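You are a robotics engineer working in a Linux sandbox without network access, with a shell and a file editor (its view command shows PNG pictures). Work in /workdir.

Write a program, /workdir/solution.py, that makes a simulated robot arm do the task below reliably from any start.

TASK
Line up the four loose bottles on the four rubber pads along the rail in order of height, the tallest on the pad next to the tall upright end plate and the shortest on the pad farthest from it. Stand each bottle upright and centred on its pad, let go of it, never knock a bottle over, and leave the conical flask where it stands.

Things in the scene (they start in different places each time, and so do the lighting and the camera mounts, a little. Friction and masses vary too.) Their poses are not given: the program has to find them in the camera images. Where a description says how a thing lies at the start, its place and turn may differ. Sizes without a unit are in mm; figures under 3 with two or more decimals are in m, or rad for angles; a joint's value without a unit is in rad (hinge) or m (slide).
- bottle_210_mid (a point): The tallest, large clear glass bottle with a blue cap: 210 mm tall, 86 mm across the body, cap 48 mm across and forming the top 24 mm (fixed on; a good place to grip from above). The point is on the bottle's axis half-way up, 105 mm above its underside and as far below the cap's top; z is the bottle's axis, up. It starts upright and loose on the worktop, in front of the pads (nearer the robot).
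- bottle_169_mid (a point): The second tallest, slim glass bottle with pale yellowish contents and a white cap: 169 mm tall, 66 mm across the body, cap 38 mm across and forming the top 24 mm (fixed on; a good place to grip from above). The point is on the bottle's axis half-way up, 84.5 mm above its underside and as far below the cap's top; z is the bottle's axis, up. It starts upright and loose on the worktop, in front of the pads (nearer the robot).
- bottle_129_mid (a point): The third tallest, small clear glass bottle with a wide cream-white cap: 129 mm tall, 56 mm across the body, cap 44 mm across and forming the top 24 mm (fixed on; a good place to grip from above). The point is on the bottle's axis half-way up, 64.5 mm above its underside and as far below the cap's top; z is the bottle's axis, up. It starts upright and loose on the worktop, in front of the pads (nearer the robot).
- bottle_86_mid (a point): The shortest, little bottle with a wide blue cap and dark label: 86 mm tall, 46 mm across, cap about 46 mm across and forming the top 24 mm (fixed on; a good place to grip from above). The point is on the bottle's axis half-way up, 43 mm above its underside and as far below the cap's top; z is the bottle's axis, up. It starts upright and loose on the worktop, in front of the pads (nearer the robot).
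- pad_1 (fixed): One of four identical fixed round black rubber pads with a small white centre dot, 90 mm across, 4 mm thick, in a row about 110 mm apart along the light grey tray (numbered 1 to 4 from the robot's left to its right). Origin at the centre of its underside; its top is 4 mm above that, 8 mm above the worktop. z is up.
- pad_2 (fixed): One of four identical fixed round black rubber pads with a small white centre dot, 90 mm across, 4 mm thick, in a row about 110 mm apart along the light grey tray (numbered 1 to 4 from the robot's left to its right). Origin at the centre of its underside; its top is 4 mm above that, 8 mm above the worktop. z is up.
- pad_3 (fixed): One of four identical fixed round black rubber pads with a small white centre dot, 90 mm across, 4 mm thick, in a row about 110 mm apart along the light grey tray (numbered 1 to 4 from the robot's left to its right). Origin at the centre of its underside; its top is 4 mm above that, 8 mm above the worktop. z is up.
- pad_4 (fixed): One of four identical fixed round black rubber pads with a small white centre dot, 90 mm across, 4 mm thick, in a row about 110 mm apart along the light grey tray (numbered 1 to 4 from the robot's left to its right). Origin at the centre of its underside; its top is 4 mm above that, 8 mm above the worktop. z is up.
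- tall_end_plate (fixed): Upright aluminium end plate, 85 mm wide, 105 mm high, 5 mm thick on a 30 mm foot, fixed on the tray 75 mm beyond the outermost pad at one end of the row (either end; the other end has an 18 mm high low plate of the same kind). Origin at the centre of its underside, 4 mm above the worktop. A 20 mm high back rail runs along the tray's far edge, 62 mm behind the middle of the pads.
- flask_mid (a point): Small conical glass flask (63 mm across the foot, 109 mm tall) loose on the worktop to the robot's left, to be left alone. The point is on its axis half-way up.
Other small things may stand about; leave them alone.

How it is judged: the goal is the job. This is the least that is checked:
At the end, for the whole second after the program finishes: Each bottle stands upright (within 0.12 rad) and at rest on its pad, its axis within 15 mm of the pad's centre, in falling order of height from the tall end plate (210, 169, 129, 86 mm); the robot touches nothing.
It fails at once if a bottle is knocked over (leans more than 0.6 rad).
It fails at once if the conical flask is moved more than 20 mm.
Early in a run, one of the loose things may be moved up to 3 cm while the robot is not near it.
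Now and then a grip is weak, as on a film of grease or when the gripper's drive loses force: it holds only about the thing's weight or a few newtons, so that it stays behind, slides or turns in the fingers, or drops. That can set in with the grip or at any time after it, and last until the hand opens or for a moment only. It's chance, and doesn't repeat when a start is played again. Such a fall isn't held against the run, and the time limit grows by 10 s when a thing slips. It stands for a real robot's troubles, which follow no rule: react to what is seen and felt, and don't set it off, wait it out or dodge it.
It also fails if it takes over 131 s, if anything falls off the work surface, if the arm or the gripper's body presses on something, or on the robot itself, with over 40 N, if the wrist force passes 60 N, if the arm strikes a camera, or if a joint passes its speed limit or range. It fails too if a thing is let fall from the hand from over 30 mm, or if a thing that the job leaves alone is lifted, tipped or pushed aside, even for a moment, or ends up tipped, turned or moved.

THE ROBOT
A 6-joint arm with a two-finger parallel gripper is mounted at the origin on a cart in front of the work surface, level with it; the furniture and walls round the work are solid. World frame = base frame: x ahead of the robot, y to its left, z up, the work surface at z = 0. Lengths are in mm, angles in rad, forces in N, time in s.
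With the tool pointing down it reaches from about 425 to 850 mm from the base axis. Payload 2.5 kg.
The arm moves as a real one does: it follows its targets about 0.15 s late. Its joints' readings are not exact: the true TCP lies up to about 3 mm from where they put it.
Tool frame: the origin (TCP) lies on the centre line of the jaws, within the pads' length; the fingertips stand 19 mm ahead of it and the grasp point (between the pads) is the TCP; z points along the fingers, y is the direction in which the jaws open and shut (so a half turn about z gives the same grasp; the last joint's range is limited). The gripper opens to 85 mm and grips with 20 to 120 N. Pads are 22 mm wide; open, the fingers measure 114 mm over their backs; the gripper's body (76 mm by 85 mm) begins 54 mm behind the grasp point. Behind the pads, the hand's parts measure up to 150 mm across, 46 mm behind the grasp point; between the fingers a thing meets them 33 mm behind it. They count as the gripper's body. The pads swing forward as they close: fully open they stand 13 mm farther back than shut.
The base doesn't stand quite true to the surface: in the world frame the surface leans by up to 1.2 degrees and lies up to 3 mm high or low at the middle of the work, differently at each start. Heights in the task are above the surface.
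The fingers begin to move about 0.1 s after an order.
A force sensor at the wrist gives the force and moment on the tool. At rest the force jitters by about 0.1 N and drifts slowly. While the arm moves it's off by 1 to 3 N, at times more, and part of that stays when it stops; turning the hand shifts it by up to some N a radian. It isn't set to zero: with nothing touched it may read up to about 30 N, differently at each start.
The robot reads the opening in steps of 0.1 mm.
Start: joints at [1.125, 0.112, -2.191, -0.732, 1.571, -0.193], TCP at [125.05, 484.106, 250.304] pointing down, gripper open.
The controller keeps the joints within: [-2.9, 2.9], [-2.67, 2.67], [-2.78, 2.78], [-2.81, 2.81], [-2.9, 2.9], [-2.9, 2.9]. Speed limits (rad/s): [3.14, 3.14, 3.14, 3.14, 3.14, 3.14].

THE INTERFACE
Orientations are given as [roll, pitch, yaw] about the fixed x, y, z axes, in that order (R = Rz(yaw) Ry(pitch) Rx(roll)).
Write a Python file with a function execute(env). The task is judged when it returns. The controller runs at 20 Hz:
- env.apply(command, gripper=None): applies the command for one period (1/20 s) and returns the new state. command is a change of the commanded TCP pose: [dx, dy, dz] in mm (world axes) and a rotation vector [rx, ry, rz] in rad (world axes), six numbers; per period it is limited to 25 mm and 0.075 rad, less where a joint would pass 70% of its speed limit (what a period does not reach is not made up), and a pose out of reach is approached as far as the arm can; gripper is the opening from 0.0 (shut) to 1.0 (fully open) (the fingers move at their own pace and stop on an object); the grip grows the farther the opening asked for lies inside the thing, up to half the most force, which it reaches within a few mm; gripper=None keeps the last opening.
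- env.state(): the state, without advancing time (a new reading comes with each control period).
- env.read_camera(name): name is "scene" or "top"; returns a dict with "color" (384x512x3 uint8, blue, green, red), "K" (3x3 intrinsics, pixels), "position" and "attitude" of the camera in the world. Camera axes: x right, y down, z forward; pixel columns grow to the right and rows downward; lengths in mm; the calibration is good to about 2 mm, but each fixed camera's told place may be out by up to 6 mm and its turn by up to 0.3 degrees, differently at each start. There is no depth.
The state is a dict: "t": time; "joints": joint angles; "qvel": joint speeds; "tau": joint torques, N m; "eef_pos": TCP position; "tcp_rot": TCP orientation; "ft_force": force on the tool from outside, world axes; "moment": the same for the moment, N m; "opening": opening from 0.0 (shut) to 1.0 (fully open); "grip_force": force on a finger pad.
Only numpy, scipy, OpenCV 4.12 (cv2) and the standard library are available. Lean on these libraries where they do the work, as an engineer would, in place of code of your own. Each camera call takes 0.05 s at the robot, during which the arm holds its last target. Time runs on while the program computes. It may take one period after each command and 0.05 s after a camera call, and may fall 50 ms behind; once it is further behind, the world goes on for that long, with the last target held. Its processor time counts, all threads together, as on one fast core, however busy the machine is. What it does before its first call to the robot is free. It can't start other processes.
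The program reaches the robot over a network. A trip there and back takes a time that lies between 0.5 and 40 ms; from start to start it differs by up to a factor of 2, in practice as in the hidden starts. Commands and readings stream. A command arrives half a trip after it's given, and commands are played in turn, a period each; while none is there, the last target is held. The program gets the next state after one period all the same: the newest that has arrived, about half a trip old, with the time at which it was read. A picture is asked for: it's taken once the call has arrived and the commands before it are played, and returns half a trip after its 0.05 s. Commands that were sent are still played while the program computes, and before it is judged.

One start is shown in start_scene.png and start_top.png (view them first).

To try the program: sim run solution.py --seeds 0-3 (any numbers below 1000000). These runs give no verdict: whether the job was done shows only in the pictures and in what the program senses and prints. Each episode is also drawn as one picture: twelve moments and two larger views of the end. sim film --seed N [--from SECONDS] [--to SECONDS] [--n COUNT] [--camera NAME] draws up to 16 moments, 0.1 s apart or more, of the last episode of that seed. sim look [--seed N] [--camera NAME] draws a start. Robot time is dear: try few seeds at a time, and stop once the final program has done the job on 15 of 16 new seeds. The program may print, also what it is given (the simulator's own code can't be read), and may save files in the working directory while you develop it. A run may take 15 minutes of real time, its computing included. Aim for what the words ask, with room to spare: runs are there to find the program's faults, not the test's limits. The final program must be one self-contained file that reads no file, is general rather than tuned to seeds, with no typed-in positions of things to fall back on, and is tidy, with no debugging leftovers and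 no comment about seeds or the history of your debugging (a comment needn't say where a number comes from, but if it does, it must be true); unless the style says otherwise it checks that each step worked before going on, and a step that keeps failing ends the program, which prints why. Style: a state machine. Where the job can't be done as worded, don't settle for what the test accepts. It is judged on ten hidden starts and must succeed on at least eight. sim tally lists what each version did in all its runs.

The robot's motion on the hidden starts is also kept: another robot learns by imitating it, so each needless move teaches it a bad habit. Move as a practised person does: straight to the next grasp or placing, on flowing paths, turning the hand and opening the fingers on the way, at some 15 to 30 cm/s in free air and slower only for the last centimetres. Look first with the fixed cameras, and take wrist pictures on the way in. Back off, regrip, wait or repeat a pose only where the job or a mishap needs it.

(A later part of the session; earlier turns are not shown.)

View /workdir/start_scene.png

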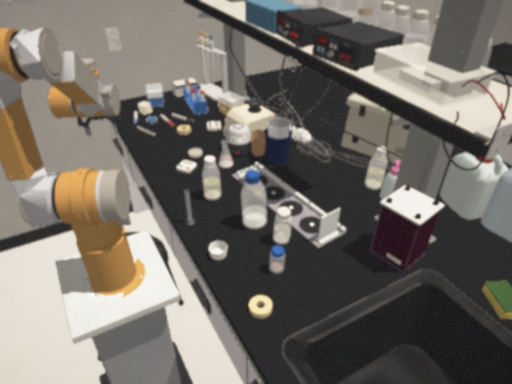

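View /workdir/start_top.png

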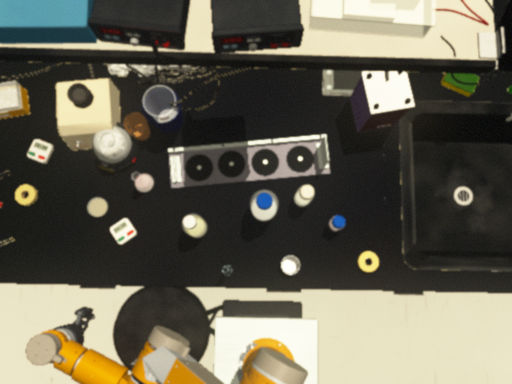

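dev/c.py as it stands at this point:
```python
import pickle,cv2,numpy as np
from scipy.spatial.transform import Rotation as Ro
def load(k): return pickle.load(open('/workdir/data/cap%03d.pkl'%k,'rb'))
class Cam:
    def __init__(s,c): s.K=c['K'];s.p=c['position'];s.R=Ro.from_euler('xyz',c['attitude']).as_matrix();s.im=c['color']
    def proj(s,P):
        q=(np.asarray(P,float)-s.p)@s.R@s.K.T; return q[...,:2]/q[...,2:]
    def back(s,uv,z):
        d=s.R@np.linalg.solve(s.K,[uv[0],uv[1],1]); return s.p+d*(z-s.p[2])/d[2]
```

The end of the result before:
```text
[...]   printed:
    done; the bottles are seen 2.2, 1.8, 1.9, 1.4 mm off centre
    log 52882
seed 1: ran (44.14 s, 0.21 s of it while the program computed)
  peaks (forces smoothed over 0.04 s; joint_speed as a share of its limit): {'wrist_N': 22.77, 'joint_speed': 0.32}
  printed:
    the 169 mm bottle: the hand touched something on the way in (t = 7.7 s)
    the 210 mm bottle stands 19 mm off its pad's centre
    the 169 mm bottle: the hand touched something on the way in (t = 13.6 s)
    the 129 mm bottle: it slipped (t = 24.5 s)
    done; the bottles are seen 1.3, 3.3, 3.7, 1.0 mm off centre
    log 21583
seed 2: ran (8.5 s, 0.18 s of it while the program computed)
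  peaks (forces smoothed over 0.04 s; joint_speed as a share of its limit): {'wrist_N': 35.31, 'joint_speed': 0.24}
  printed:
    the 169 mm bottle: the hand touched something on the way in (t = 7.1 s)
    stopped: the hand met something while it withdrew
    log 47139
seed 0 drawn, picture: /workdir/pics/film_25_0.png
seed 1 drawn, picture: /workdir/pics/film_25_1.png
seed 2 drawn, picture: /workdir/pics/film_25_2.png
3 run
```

```bash
cd /workdir/dev; cat > lg.py <<'E'
import sys,pickle,numpy as np
np.set_printoptions(suppress=True,linewidth=200)
L=pickle.load(open('/workdir/data/run%s.pkl'%sys.argv[1],'rb'))
if len(sys.argv)==2:
    for t,n,b,c,e in L['states']: print('%.2f'%t,n,b,*([f'{x[0]}{"" if x[2] else "?"}' for x in c] if c else []),(e[12:]*[1,57,57]).round(1) if c else '')
else:
    f0=L['steps'][0][2]['ft_force']
    for c,g,s in L['steps']:
        if float(sys.argv[2])<=s['t']<=float(sys.argv[3]): print('%.2f'%s['t'],c.round(1),(s['eef_pos']-c).round(1),(s['ft_force']-f0).round(1),'%.1f %.0f'%(s['opening']*85,s['grip_force']),g or '')
E
python3 lg.py 52882; python3 lg.py 21583 6 8.2; python3 lg.py 47139 5.5 9;python3 lg.py 21583 23.3 26.5
```

View /workdir/pics/film_25_1.png

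```text
0.00 survey None 
0.12 choose None [450.6 123.2] [539.7 212.2] [ 471.4 -142.4] [ 381.6 -181.7] [ 0.9 -0.2  0.7]
0.12 reach 210 [450.6 123.2] [539.7 212.2] [ 471.4 -142.4] [ 381.6 -181.7] [ 0.9 -0.2  0.7]
3.32 grip 210 [447.9 124. ] [537. 213.] [ 468.8 -141.6] [ 378.9 -180.9] [ 0.9 -0.2  0.7]
3.80 carry 210 [448.1 123.9] [546.2 226. ] [ 468.7 -141.9] [ 379.3 -181. ] [ 0.9 -0.2  0.7]
6.20 release 210 [448.1 123.9] [546.2 226. ] [ 468.7 -141.9] [ 379.3 -181. ] [ 0.9 -0.2  0.7]
6.48 choose 210 [640.2  27.7]? [546.1 226.5] [ 468.9 -141.5] [ 379.4 -181. ] [ 0.8 -0.2  0.8]
6.48 reach 169 [640.2  27.7]? [546.1 226.5] [ 468.9 -141.5] [ 379.4 -181. ] [ 0.8 -0.2  0.8]
9.00 grip 169 [640.2  27.7]? [546.1 226.5] [ 468.9 -141.5] [ 379.4 -181. ] [ 0.8 -0.2  0.8]
9.53 carry 169 [636.7  26.4] [545.8 226.4] [ 468.6 -141.6] [ 379.7 -180.7] [ 0.8 -0.2  0.8]
12.83 release 169 [636.7  26.4] [545.8 226.4] [ 468.6 -141.6] [ 379.7 -180.7] [ 0.8 -0.2  0.8]
13.12 choose 169 [636.9  26.7] [635.1 -81.1]? [ 468.9 -141.5] [ 380.  -180.7] [ 0.8 -0.3  0.8]
13.12 reach 129 [636.9  26.7] [635.1 -81.1]? [ 468.9 -141.5] [ 380.  -180.7] [ 0.8 -0.3  0.8]
15.48 grip 129 [636.9  26.7] [635.1 -81.1]? [ 468.9 -141.5] [ 380.  -180.7] [ 0.8 -0.3  0.8]
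15.97 carry 129 [637.7  26.3] [634.9 -83.8] [ 469.8 -142.2] [ 381.7 -180.4] [ 0.9 -0.3  0.8]
18.12 release 129 [637.7  26.3] [634.9 -83.8] [ 469.8 -142.2] [ 381.7 -180.4] [ 0.9 -0.3  0.8]
18.40 choose 129 [637.7  26.4] [635.1 -83.7] [ 637.8 -200.4]? [ 381.9 -180.4] [ 0.9 -0.3  0.8]
18.40 reach 86 [637.7  26.4] [635.1 -83.7] [ 637.8 -200.4]? [ 381.9 -180.4] [ 0.9 -0.3  0.8]
21.17 grip 86 [637.7  26.4] [635.1 -83.7] [ 637.8 -200.4]? [ 381.9 -180.4] [ 0.9 -0.3  0.8]
21.65 carry 86 [637.8  26.2] [635.2 -83.9] [ 638.9 -200.5] [ 382.1 -180.7] [ 0.9 -0.3  0.8]
24.25 release 86 [637.8  26.2] [635.2 -83.9] [ 638.9 -200.5] [ 382.1 -180.7] [ 0.9 -0.3  0.8]
24.53 choose 86 [637.8  26.5] [635.3 -83.7] [ 639.1 -200.3] [ 636.9 -305.4]? [ 0.9 -0.3  0.8]
24.53 finish 86 [637.8  26.5] [635.3 -83.7] [ 639.1 -200.3] [ 636.9 -305.4]? [ 0.9 -0.3  0.8]
25.45 choose 86 [637.8  26.5] [635.3 -83.7] [ 639.1 -200.3] [ 636.9 -305.4]? [ 0.9 -0.3  0.8]
25.45 finish 86 [637.8  26.5] [635.3 -83.7] [ 639.1 -200.3] [ 636.9 -305.4]? [ 0.9 -0.3  0.8]
25.45 stand_back 86 [637.8  26.5] [635.3 -83.7] [ 639.1 -200.3] [ 636.9 -305.4]? [ 0.9 -0.3  0.8]
27.53 choose 86 [637.9  26.5] [635.4 -83.3] [ 639.3 -199.9] [ 635.8 -306.3] [ 0.6 -0.4  0.9]
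27.53 finish 86 [637.9  26.5] [635.4 -83.3] [ 639.3 -199.9] [ 635.8 -306.3] [ 0.6 -0.4  0.9]
6.02 [661.1 177.7 218.5] [-3.7 -2.2  3. ] [-0.1  0.6 -6. ] 41.1 53 
6.07 [661.1 177.7 216.6] [-2.5 -1.6  3.5] [ 0.5 -0.3 -5. ] 41.1 53 
6.12 [661.2 177.8 215. ] [-1.6 -1.1  3.8] [ 0.2  0.5 -5.5] 41.1 53 
6.17 [661.2 177.8 213.5] [-1.  -0.8  3.9] [-0.   0.  -5.9] 41.1 53 
6.22 [661.2 177.8 212.2] [-0.4 -0.5  4.2] [-0.3  0.5 -5.4] 41.1 53 
6.27 [661.2 177.8 210.9] [ 0.2 -0.4  4.6] [ 0.   0.2 -5. ] 41.1 53 
6.32 [661.2 177.8 209.8] [ 0.4 -0.3  4.6] [-0.1  0.1 -5.6] 41.1 53 
6.37 [661.2 177.8 208.7] [ 0.3 -0.2  4.1] [-0.4  0.2 -5.9] 41.1 53 
6.42 [661.2 177.8 207.6] [ 0.1 -0.2  3.6] [-0.1  0.3 -5.5] 41.1 53 
6.47 [661.2 177.8 206.5] [-0.  -0.2  3.4] [-0.1  0.1 -6. ] 41.1 53 
6.52 [661.2 177.8 205.4] [ 0.  -0.1  3.4] [-0.1 -0.2 -5.6] 41.1 53 
6.57 [661.2 177.8 204.3] [ 0.1 -0.   3.6] [-0.1  0.3 -5.5] 41.1 53 
6.62 [661.2 177.8 203.2] [ 0.1 -0.   3.6] [-0.   0.2 -5.7] 41.1 53 
6.67 [661.2 177.8 202.1] [0.6 0.2 4.5] [-1.5  0.2 -2.2] 41.1 54 
6.72 [661.2 177.8 201. ] [1.  0.6 5.5] [-3.3  0.4  3.5] 41.1 55 
6.77 [661.2 177.8 206.1] [1.4 1.  0.5] [-4.9  0.9  8.1] 41.1 57 
6.82 [661.2 177.8 206.1] [1.8 1.3 0.4] [-5.4  1.6 11.1] 41.1 58 1.0
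7.01 [661.2 177.8 206.1] [ 0.2  0.3 -1.1] [ 0.1 -0.1 -0.1] 57.8 0 1.0
7.06 [661.2 177.8 206.1] [ 0.2  0.6 -0.7] [0.2 0.4 0.1] 65.0 0 1.0
7.11 [661.2 177.8 207.4] [ 0.2  0.4 -1.9] [0.1 0.3 0.3] 72.0 0 
7.16 [661.2 177.8 210.5] [ 0.1  0.2 -4.8] [ 0.2  0.1 -0.1] 78.7 0 
7.21 [661.2 177.8 215.2] [-0.2  0.4 -9.3] [-0.   0.1 -0.5] 84.3 0 
7.26 [661.2 177.8 221.6] [ -0.5   0.3 -14.5] [-0.  -0.2 -1. ] 85.0 0 
7.31 [661.2 177.8 229.7] [ -0.7   0.1 -19.8] [-0.3 -0.7 -1. ] 85.0 0 
7.36 [661.2 177.8 238.8] [ -0.7   0.2 -24.1] [-1.2  0.  -0.5] 85.0 0 
7.41 [660.9 177.3 246.5] [ -0.2   0.7 -25.1] [-0.4 -0.7 -0.6] 85.0 0 
7.46 [659.9 175.8 252.2] [  1.1   2.2 -22.7] [ 0.7 -0.2  0.7] 85.0 0 
7.51 [658.3 173.3 256.4] [  3.    4.8 -18. ] [ 0.1 -0.8  0.8] 85.0 0 
7.56 [656.2 169.8 259.2] [  5.1   8.  -12.7] [-0.3  0.2  0.3] 85.0 0 
7.61 [653.2 165.1 260.8] [  6.4   9.4 -11. ] [ 3.3 -1.7 -4.8] 85.0 0 
7.66 [649.3 158.8 261. ] [ 7.9 12.8 -7.9] [-1.  -6.4 -9.2] 85.0 0 
7.71 [649.3 158.8 252.6] [ 6.5 10.4  4.9] [ 0.3 -1.4 -1.7] 85.0 0 
7.76 [649.1 158.8 254. ] [5.1 6.8 8.1] [-0.4 -0.9  3.3] 85.0 0 
7.81 [648.7 158.7 257. ] [4.6 3.2 5.7] [ 0.  -0.4  3.8] 85.0 0 
7.86 [647.4 158.4 261.5] [ 3.3  1.6 -3.7] [-0.7  0.  -0.7] 85.0 0 
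7.91 [644.7 157.7 266. ] [  3.5   1.4 -12. ] [-0.4 -0.2 -2.1] 85.0 0 
7.96 [640.8 156.9 269.2] [  6.5   1.8 -13.6] [ 0.8  0.6 -1.3] 85.0 0 
8.01 [635.5 155.6 271.3] [ 11.1   2.7 -10.6] [-0.   0.7  0.4] 85.0 0 
8.06 [628.5 154.  272. ] [16.2  3.9 -5.7] [0.  1.6 0.6] 85.0 0 
8.11 [619.9 152.  271.7] [21.3  5.  -1.4] [0.9 0.6 1.2] 85.0 0 
8.16 [609.5 149.6 271.2] [25.8  6.1  0.8] [ 1.7 -0.1  0.6] 85.0 0 
5.53 [651.6 192.9 230.8] [-11.3  -6.4   2. ] [-0.6  0.3 -5. ] 45.6 58 
5.58 [652.6 193.4 228.1] [-8.8 -4.9  2.6] [-0.1  1.1 -5. ] 45.6 58 
5.62 [653.2 193.8 225.7] [-7.  -3.8  2.5] [ 0.4  0.4 -5.4] 45.6 58 
5.67 [653.5 194.  223.5] [-5.7 -2.9  2.3] [ 0.2 -0.1 -6.4] 45.6 58 
5.72 [653.7 194.1 221.5] [-4.3 -2.1  2.6] [ 0.3 -0.3 -5.6] 45.6 58 
5.78 [653.8 194.1 219.7] [-3.  -1.5  3.2] [ 0.2 -0.3 -5.2] 45.6 58 
5.83 [653.8 194.1 218.1] [-2.  -1.   3.7] [ 0.2  0.2 -5.4] 45.6 58 
5.88 [653.8 194.1 216.6] [-1.3 -0.7  3.9] [ 0.  -0.6 -5.5] 45.6 58 
5.92 [653.8 194.1 215.3] [-0.7 -0.4  4. ] [-0.6 -0.5 -5.7] 45.6 58 
5.97 [653.8 194.1 214. ] [-0.1 -0.3  4.5] [-0.1  0.2 -5.6] 45.6 58 
6.03 [653.8 194.1 212.9] [ 0.3 -0.2  4.7] [ 0.   0.2 -4.9] 45.6 58 
6.08 [653.8 194.1 211.8] [ 0.3 -0.1  4.4] [-0.4  0.  -4.9] 45.6 58 
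6.12 [653.8 194.1 210.7] [ 0.1 -0.1  3.9] [-0.1  0.  -5.5] 45.6 58 
6.17 [653.8 194.1 209.6] [-0.  -0.1  3.6] [-0.1  0.2 -5.6] 45.6 58 
6.22 [653.8 194.1 208.5] [-0.  -0.   3.6] [-0.2 -0.  -5.6] 45.6 58 
6.28 [653.8 194.1 207.4] [0.2 0.  3.8] [-0.4 -0.9 -1. ] 45.6 60 
6.33 [653.8 194.1 210.7] [0.6 0.2 0.5] [-2.8 -0.6  1.5] 45.6 61 
6.38 [653.8 194.1 210.7] [1.  0.4 0.4] [-4.2 -0.8  5.5] 45.6 64 1.0
6.58 [653.8 194.1 210.7] [ 0.9 -0.   0.2] [ 0.5 -0.3  0.3] 62.3 0 1.0
6.62 [653.8 194.1 210.7] [0.6 0.1 0.1] [-0.4 -0.4  0.3] 69.2 0 1.0
6.67 [653.8 194.1 212.2] [ 0.2 -0.1 -2. ] [-0.3 -0.2 -0.6] 76.1 0 
6.72 [653.8 194.1 215.3] [ 0.2 -0.2 -5. ] [ 0.2 -0.  -0.1] 82.5 0 
6.78 [653.8 194.1 220.1] [-0.1 -0.1 -9.6] [ 0.2  0.3 -0.2] 84.9 0 
6.83 [653.8 194.1 226.7] [ -0.7  -0.2 -15.5] [ 0.5  0.  -0.5] 85.0 0 
6.88 [653.8 194.1 235.1] [ -1.   -0.3 -21.5] [ 0.2 -0.5 -0. ] 85.0 0 
6.92 [653.8 194.1 244.2] [ -0.9  -0.3 -25.9] [ 0.2 -0.3  0.2] 85.0 0 
6.97 [652.9 194.5 251.6] [  0.2  -0.5 -26.5] [-0.6 -0.6 -1.2] 85.0 0 
7.03 [650.8 195.4 257.1] [  2.7  -1.4 -23.8] [ 0.4  0.7 -0.5] 85.0 0 
7.08 [647.7 196.7 261.1] [  5.5  -4.5 -21.2] [ 26.4  -7.5 -22.7] 85.0 0 
7.12 [647.7 196.7 239.4] [ 3.2 -7.9  2.6] [ 34.  -15.6 -29.2] 85.0 0 
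7.17 [647.7 196.7 240.8] [-0.6 -9.2  3.2] [ -5.7 -24.4 -27. ] 85.0 0 
23.30 [464.7 239.5 127.5] [ 0.6 -0.   6.9] [0.2 0.3 0.5] 85.0 0 
23.35 [464.7 239.5 126. ] [0.5 0.  6.2] [-0.6 -0.2  0.4] 85.0 0 
23.40 [464.7 239.5 124.6] [0.4 0.1 5.5] [-0.1 -0.2  0.3] 85.0 0 
23.45 [464.7 239.5 123.4] [0.3 0.1 5. ] [-0.1  0.3  0.3] 85.0 0 
23.50 [464.7 239.5 122.2] [0.3 0.1 4.5] [ 0.1 -0.3 -0.2] 85.0 0 
23.55 [464.7 239.5 121.1] [0.2 0.1 4.1] [0.  0.1 0.2] 85.0 0 
23.60 [464.7 239.5 120. ] [0.2 0.1 3.9] [ 0.1 -0.   0.4] 85.0 0 
23.65 [464.7 239.5 120. ] [0.2 0.1 2.6] [-0.5  0.1  0.2] 85.0 0 0.32941176470588235
23.70 [464.7 239.5 120. ] [0.1 0.  1.4] [ 0.2  0.3 -0.1] 85.0 0 
23.82 [464.7 239.5 120. ] [-0.  -0.   0.1] [ 0.1 -0.1  0.1] 72.9 0 
23.87 [464.7 239.5 120. ] [0.1 0.  0.2] [0.1 0.1 0.2] 66.0 0 
23.98 [464.7 239.5 120. ] [0.1 0.3 0.3] [-1.4  0.8  3.2] 48.9 1 
24.03 [464.7 239.5 120. ] [0.9 0.5 1.3] [ 1.6  0.1 -0.4] 43.4 58 
24.08 [464.7 239.5 120. ] [0.9 0.3 1. ] [ 0.7 -0.2  3.8] 43.4 58 
24.13 [464.7 239.5 121.4] [ 0.8  0.4 -0.3] [0.7 0.2 4.2] 43.4 58 
24.18 [464.7 239.5 124.4] [ 1.3  0.3 -2.8] [-4.3 -3.6 28.3] 43.1 56 
24.23 [464.7 239.5 129.1] [ 3.4  1.6 -4.4] [-1.1  1.8 18.9] 43.0 23 
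24.28 [464.7 239.5 135.5] [  1.8   0.9 -11.3] [-1.2 -0.2 12.8] 43.0 25 
24.33 [465.  238.9 142.8] [  0.8   0.8 -16.9] [ 3.3 -1.4  5. ] 42.8 12 
24.38 [465.8 237.6 147.1] [ -2.2   1.8 -18.9] [ 0.2 -0.4 -0.7] 42.2 17 
24.43 [466.5 236.5 149.6] [ -4.3   2.6 -17.3] [-0.6 -0.5 -2.5] 41.8 18 
24.48 [466.9 235.8 150.6] [ -4.1   3.2 -12.3] [ 0.8  0.7 -1.9] 40.5 45 
24.53 [466.9 235.8 148.4] [-2.8  2.6 -4.9] [ 0.5  0.3 -1.6] 39.7 60 
24.58 [466.9 235.8 146.1] [-1.8  1.8  0.6] [-0.1  0.  -0.8] 39.7 60 
24.63 [466.9 235.8 143.9] [-1.   1.3  4.1] [ 0.2  0.2 -0.5] 39.7 60 
24.68 [466.9 235.8 141.6] [-1.2  0.6  5.2] [ 0.1  0.1 -1.4] 39.7 61 
24.73 [466.9 235.8 139.4] [-1.   0.5  5.9] [ 0.3  0.6 -1.7] 39.7 61 
24.78 [466.9 235.8 137.1] [-0.2  0.4  6.7] [ 0.7  0.3 -1.6] 39.7 61 
24.83 [466.9 235.8 134.9] [0.  0.4 6.8] [ 0.3  0.4 -1.5] 39.7 61 
24.88 [466.9 235.8 132.6] [-0.2  0.2  6.5] [ 0.1  0.  -1.6] 39.7 61 
24.93 [466.9 235.8 130.4] [0.4 0.7 7.5] [-2.5  1.1  7.8] 39.7 61 
24.98 [466.9 235.8 137.3] [2.2 1.  0.4] [-3.9 -1.3 17.2] 39.7 63 
25.03 [466.9 235.8 137.3] [3.6 1.4 0.2] [-4.3 -1.1 25.6] 39.7 63 1.0
25.08 [466.9 235.8 137.3] [3.1 1.  0.3] [ 0.2 -0.6 15.6] 39.7 62 1.0
25.13 [466.9 235.8 137.3] [ 1.8  0.4 -0.4] [2.1 0.3 2.5] 43.2 0 1.0
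25.18 [466.9 235.8 137.3] [-0.3 -0.  -2. ] [-0.5  0.4 -1.4] 50.5 0 1.0
25.23 [466.9 235.8 137.3] [-0.  -0.1 -1.4] [ 0.4 -0.3  0.6] 57.7 0 1.0
25.28 [466.9 235.8 137.3] [ 0.1 -0.  -0.9] [0.5 0.2 0.5] 64.9 0 1.0
25.33 [466.9 235.8 138.7] [-0.2 -0.1 -2.4] [-0.   0.2 -0.1] 71.9 0 
25.38 [466.9 235.8 141.6] [-0.2 -0.2 -5.1] [0.3 0.2 0. ] 78.6 0 
25.43 [466.9 235.8 146.2] [-0.5 -0.2 -9.3] [0.1 0.1 0.2] 84.3 0 
25.48 [466.9 235.8 152.5] [ -1.1  -0.4 -14.5] [ 0.1 -0.2 -0.9] 85.0 0 
25.53 [466.9 235.8 160.5] [ -1.4  -0.5 -19.7] [ 0.1 -0.3 -1.7] 85.0 0 
25.58 [466.5 236.  168.7] [ -0.9  -0.8 -23.2] [ 0.2 -0.  -0.8] 85.0 0 
25.63 [465.1 237.2 175.5] [  0.9  -1.8 -23.5] [ 0.2 -0.7 -0.6] 85.0 0 
25.68 [462.5 239.  181. ] [  3.6  -3.6 -21.5] [ 0.7 -0.4 -0.8] 85.0 0 
25.73 [458.9 241.7 185.5] [  7.2  -6.1 -18.1] [ 1.  -1.3 -0.3] 85.0 0 
25.78 [454.1 245.3 189.1] [ 11.   -8.6 -14.6] [ 0.1 -0.3 -0.3] 85.0 0 
25.83 [447.7 250.1 191.7] [ 15.  -11.6 -11.4] [ 1.1 -0.4  1.2] 85.0 0 
25.88 [440.  255.9 194.5] [ 19.6 -14.6  -9.1] [ 1.4  0.1 -0.3] 85.0 0 
25.93 [431.  262.6 197.7] [ 24.3 -17.6  -8. ] [ 1.3 -0.4  1. ] 85.0 0 
25.98 [420.7 270.2 201.3] [ 28.1 -20.6  -8.6] [ 0.1  0.  -0. ] 85.0 0 
26.03 [410.2 278.1 205. ] [ 30.8 -23.   -9.6] [ 1.2 -0.8  0.2] 85.0 0 
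26.08 [399.7 285.9 208.7] [ 32.4 -24.3 -10.3] [ 2.6  0.3 -0. ] 85.0 0 
26.13 [389.2 293.8 212.4] [ 33.2 -24.8 -10.5] [ 0.2 -0.9 -0.5] 85.0 0 
26.18 [378.6 301.6 216.1] [ 33.7 -25.  -10.5] [ 0.6 -0.5 -0.1] 85.0 0 
26.23 [368.1 309.5 219.9] [ 33.9 -25.  -10.4] [ 1.1 -0.5 -0.4] 85.0 0 
26.28 [357.6 317.3 223.6] [ 33.9 -25.  -10.3] [ 0.8 -0.5 -0.5] 85.0 0 
26.33 [347.1 325.2 227.3] [ 33.9 -24.9 -10.3] [ 0.7  0.4 -0.2] 85.0 0 
26.38 [336.6 333.  231. ] [ 34.  -24.9 -10.3] [-0.6  0.  -0.7] 85.0 0 
26.43 [326.  340.9 234.7] [ 34.  -24.9 -10.3] [ 0.  -0.2 -1.1] 85.0 0 
26.48 [315.5 348.7 238.4] [ 34.  -24.9 -10.3] [-0.1  0.8 -1.2] 85.0 0
```

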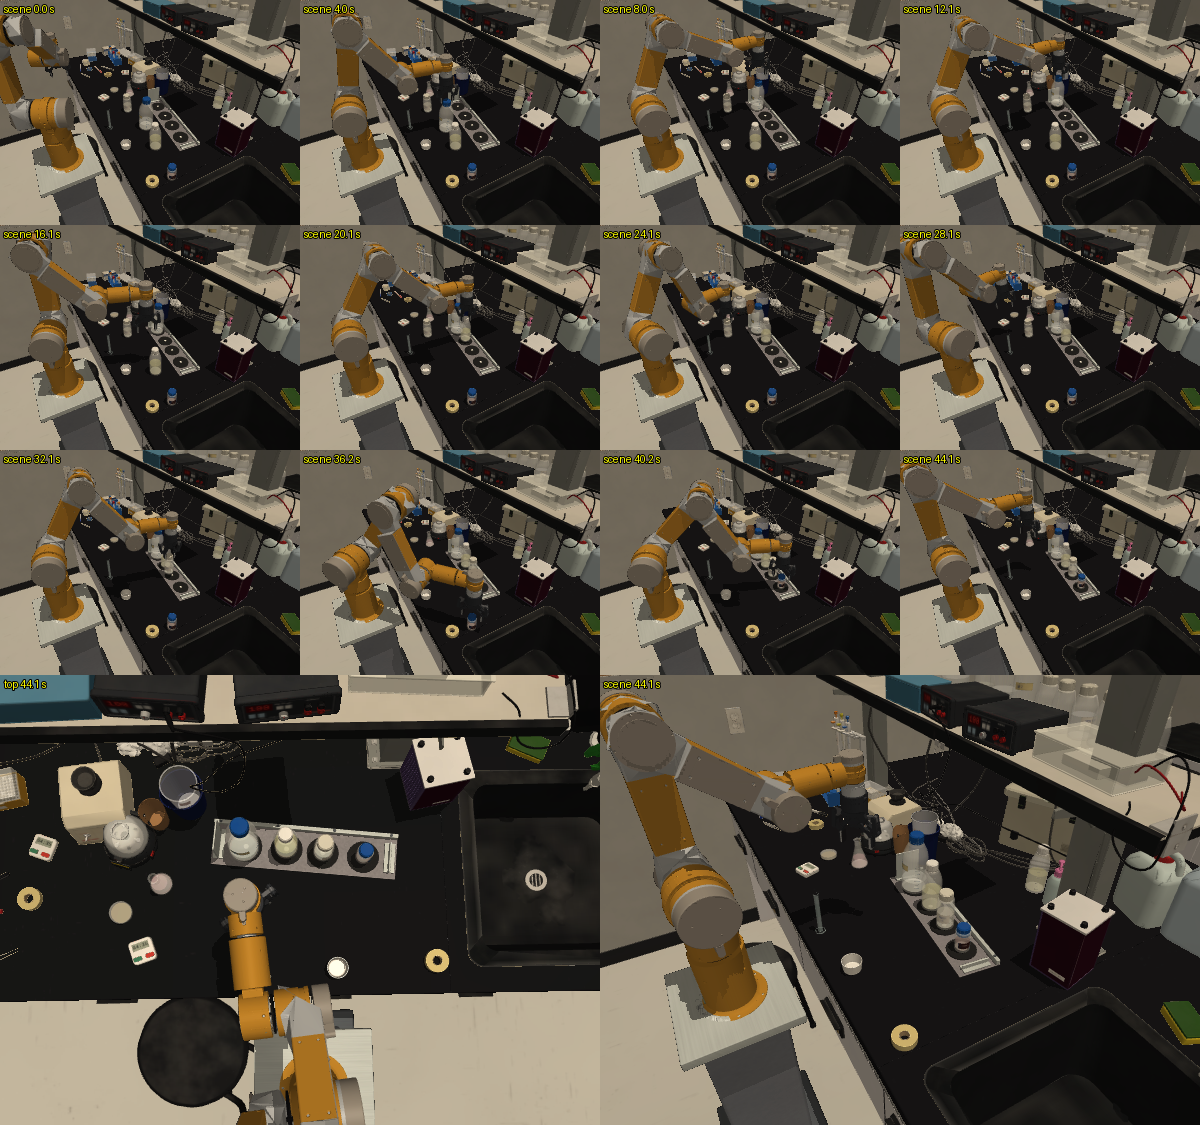

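```bash
cd /workdir; sim film --seed 2 --from 6.8 --to 7.2 --n 4 --camera scene; sim film --seed 2 --from 6.8 --to 7.2 --n 4 --camera top; cd dev; python3 - <<'E'
from c import *
L=pickle.load(open('../data/run47139.pkl','rb'))
for c,g,s in L['steps']:
    if s['t']>6.9: print('%.2f'%s['t'],s['eef_pos'].round(1),(s['ft_force']-L['steps'][0][2]['ft_force']).round(1),(s['moment']-L['steps'][0][2]['moment']).round(2),s['tau'].round(1),s['joints'].round(2))
P=L['pics']
a=np.hstack([P[1][1]['color'][20:220,80:330],P[0][1]['color'][0:200,150:400]]);b=np.hstack([P[-1][1]['color'][20:220,80:330],P[-2][1]['color'][0:200,150:400]])
cv2.imwrite('../pics/t.png',cv2.resize((255*(np.vstack([a,b])/255.)**.55).astype('u1'),None,fx=4,fy=4,interpolation=cv2.INTER_CUBIC))
E
```

View /workdir/pics/t.png

View /workdir/pics/film_25_2.png

```text
picture: /workdir/pics/part_1_2.png
picture: /workdir/pics/part_2_2.png
6.92 [652.9 193.9 218.3] [ 0.2 -0.3  0.2] [-0.02  0.01 -0.  ] [  1.2 -61.9  27.2  -3.3   0.3   0.2] [ 0.14  0.6  -1.59 -0.62  1.58 -1.17]
6.97 [653.2 193.9 225.1] [-0.6 -0.6 -1.2] [-0.01  0.01 -0.01] [  1.2 -59.1  26.6  -3.3   0.3   0.2] [ 0.14  0.59 -1.58 -0.6   1.58 -1.17]
7.03 [653.6 193.9 233.3] [ 0.4  0.7 -0.5] [-0.02  0.   -0.  ] [  2.  -55.3  24.7  -3.7   0.3   0.2] [ 0.14  0.58 -1.57 -0.58  1.58 -1.17]
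7.08 [653.1 192.3 239.9] [ 26.4  -7.5 -22.7] [-0.64 -0.89 -0.46] [  5.  -55.7  21.7  -7.1   0.9  -0.1] [ 0.14  0.57 -1.56 -0.56  1.58 -1.17]
7.12 [650.9 188.8 242.1] [ 34.  -15.6 -29.2] [-1.26 -1.18 -0.71] [ 13.1 -71.3  28.4  -9.4   1.3  -0.2] [ 0.14  0.56 -1.56 -0.54  1.57 -1.17]
7.17 [647.1 187.5 243.9] [ -5.7 -24.4 -27. ] [-2.02  2.25 -1.5 ] [ 16.2 -44.4  25.2 -16.7   1.6  -0.9] [ 0.14  0.55 -1.56 -0.52  1.57 -1.16]
```

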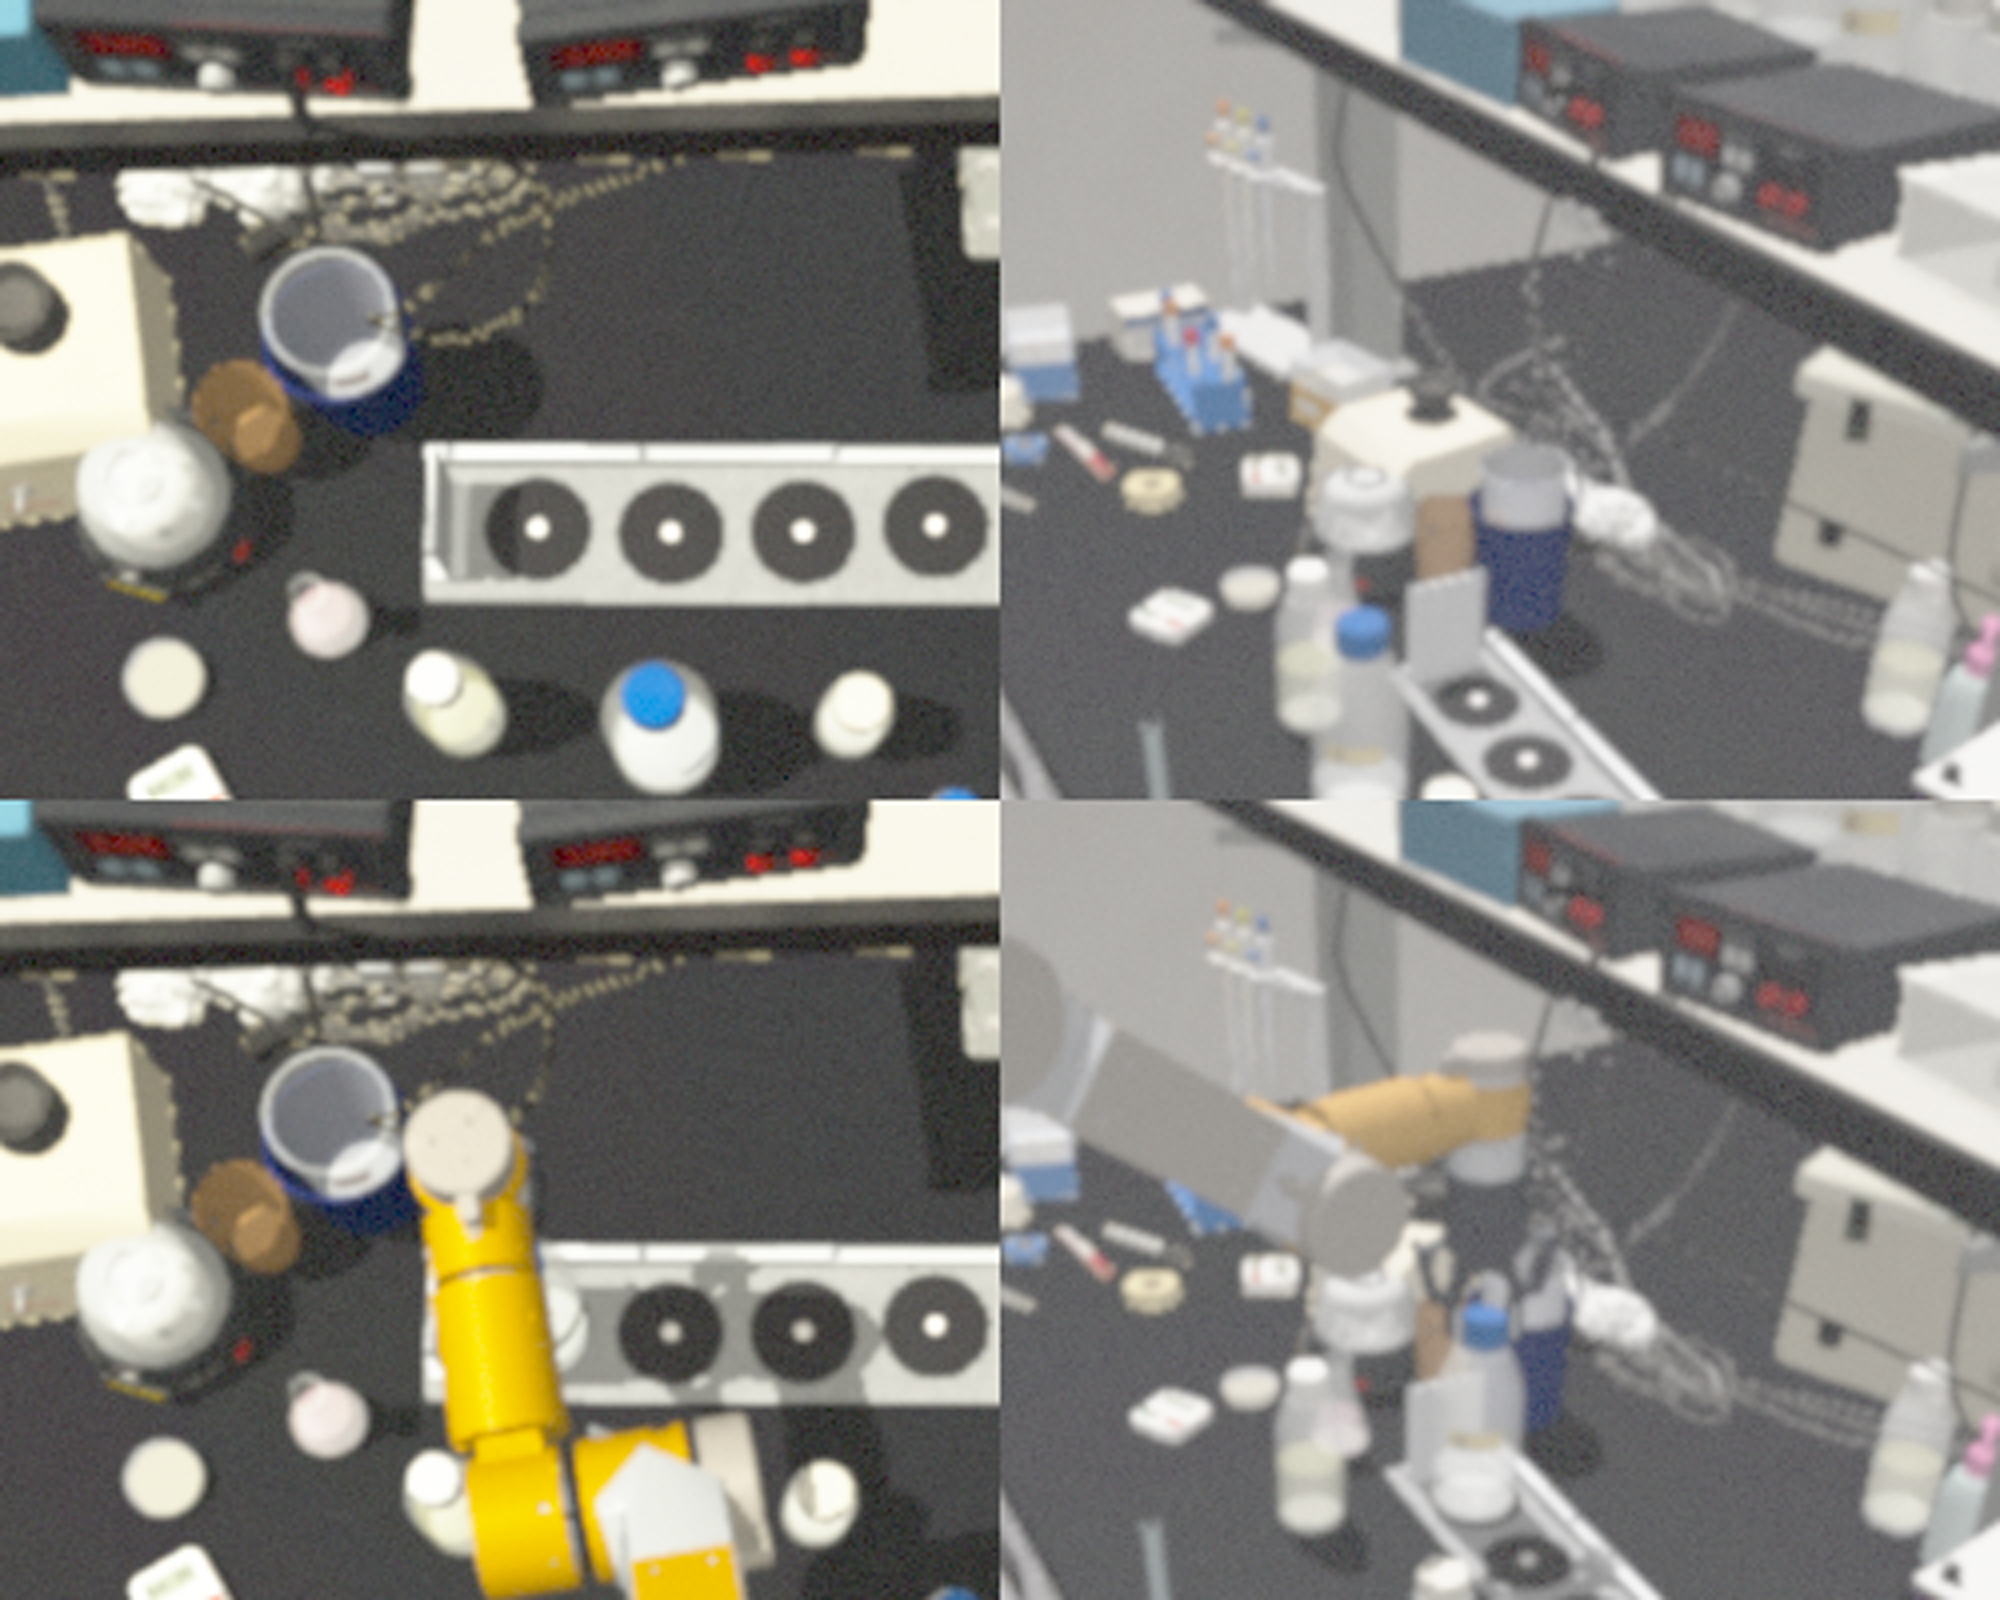

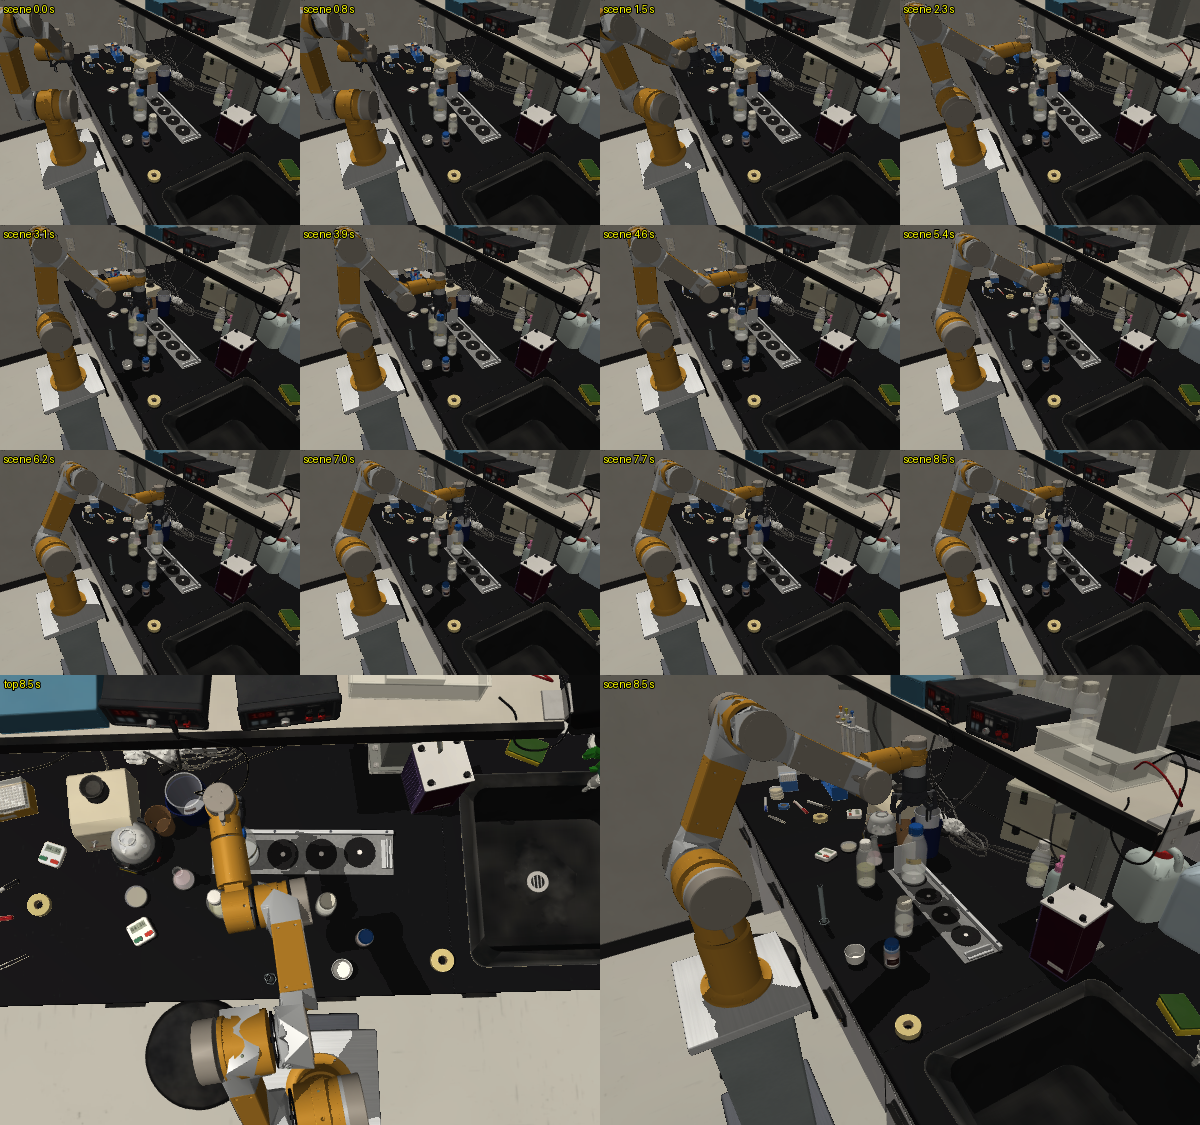

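```bash
cd /workdir/dev; python3 - <<'E'
from c import *
for nm in ('47139','21583'):
    L=pickle.load(open('../data/run%s.pkl'%nm,'rb'));S=L['steps'];f0=S[0][2]['ft_force'];m0=S[0][2]['moment']
    for c,g,s in S:
        F=s['ft_force']-f0;M=s['moment']-m0
        if (np.linalg.norm(F)>5.0 and s['opening']>.98): print(nm,'%.2f'%s['t'],s['eef_pos'].round(),F.round(1),M.round(2),(np.cross(F,M)/(F@F)*1e3).round())
rows=[]
for k in (3,0,4):
    d=load(k);r=[]
    for n in('top','scene'):
        C=Cam(d[n][0]);im=(d[n][0]['color'].astype('f4')+d[n][1]['color'])/2
        u,v=C.proj([715,180,308]);im=cv2.getRectSubPix(im,(160,110),(u,v));im=cv2.resize((255*(np.clip(im-8,0,130)/130)**.7).astype('u1'),None,fx=6,fy=6,interpolation=cv2.INTER_CUBIC)
        cv2.circle(im,(480,330),8,(0,0,255));r.append(im)
    rows.append(np.hstack(r))
cv2.imwrite('../pics/t.png',np.vstack(rows))
E
```

View /workdir/pics/t.png

```text
47139 7.08 [653. 192. 240.] [ 26.4  -7.5 -22.7] [-0.64 -0.89 -0.46] [-13.  21. -22.]
47139 7.12 [651. 189. 242.] [ 34.  -15.6 -29.2] [-1.26 -1.18 -0.71] [-10.  27. -27.]
47139 7.17 [647. 188. 244.] [ -5.7 -24.4 -27. ] [-2.02  2.25 -1.5 ] [ 72.  34. -46.]
21583 7.61 [660. 174. 250.] [ 3.3 -1.7 -4.8] [-0.12 -0.1  -0.07] [-10.  23. -15.]
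21583 7.66 [657. 172. 253.] [-1.  -6.4 -9.2] [-0.48  0.66 -0.38] [ 68.  32. -29.]
21583 13.59 [660. 176. 249.] [ 15.6  -8.1 -15.1] [-0.65 -0.45 -0.32] [ -8.  28. -23.]
21583 13.64 [658. 173. 251.] [ 0.7 -5.1 -8.7] [-0.43  0.49 -0.29] [ 56.  39. -18.]
21583 34.89 [ 506. -239.  157.] [-1.2 -5.1 -1. ] [-0.19  0.1  -0.02] [  7.   6. -38.]
```

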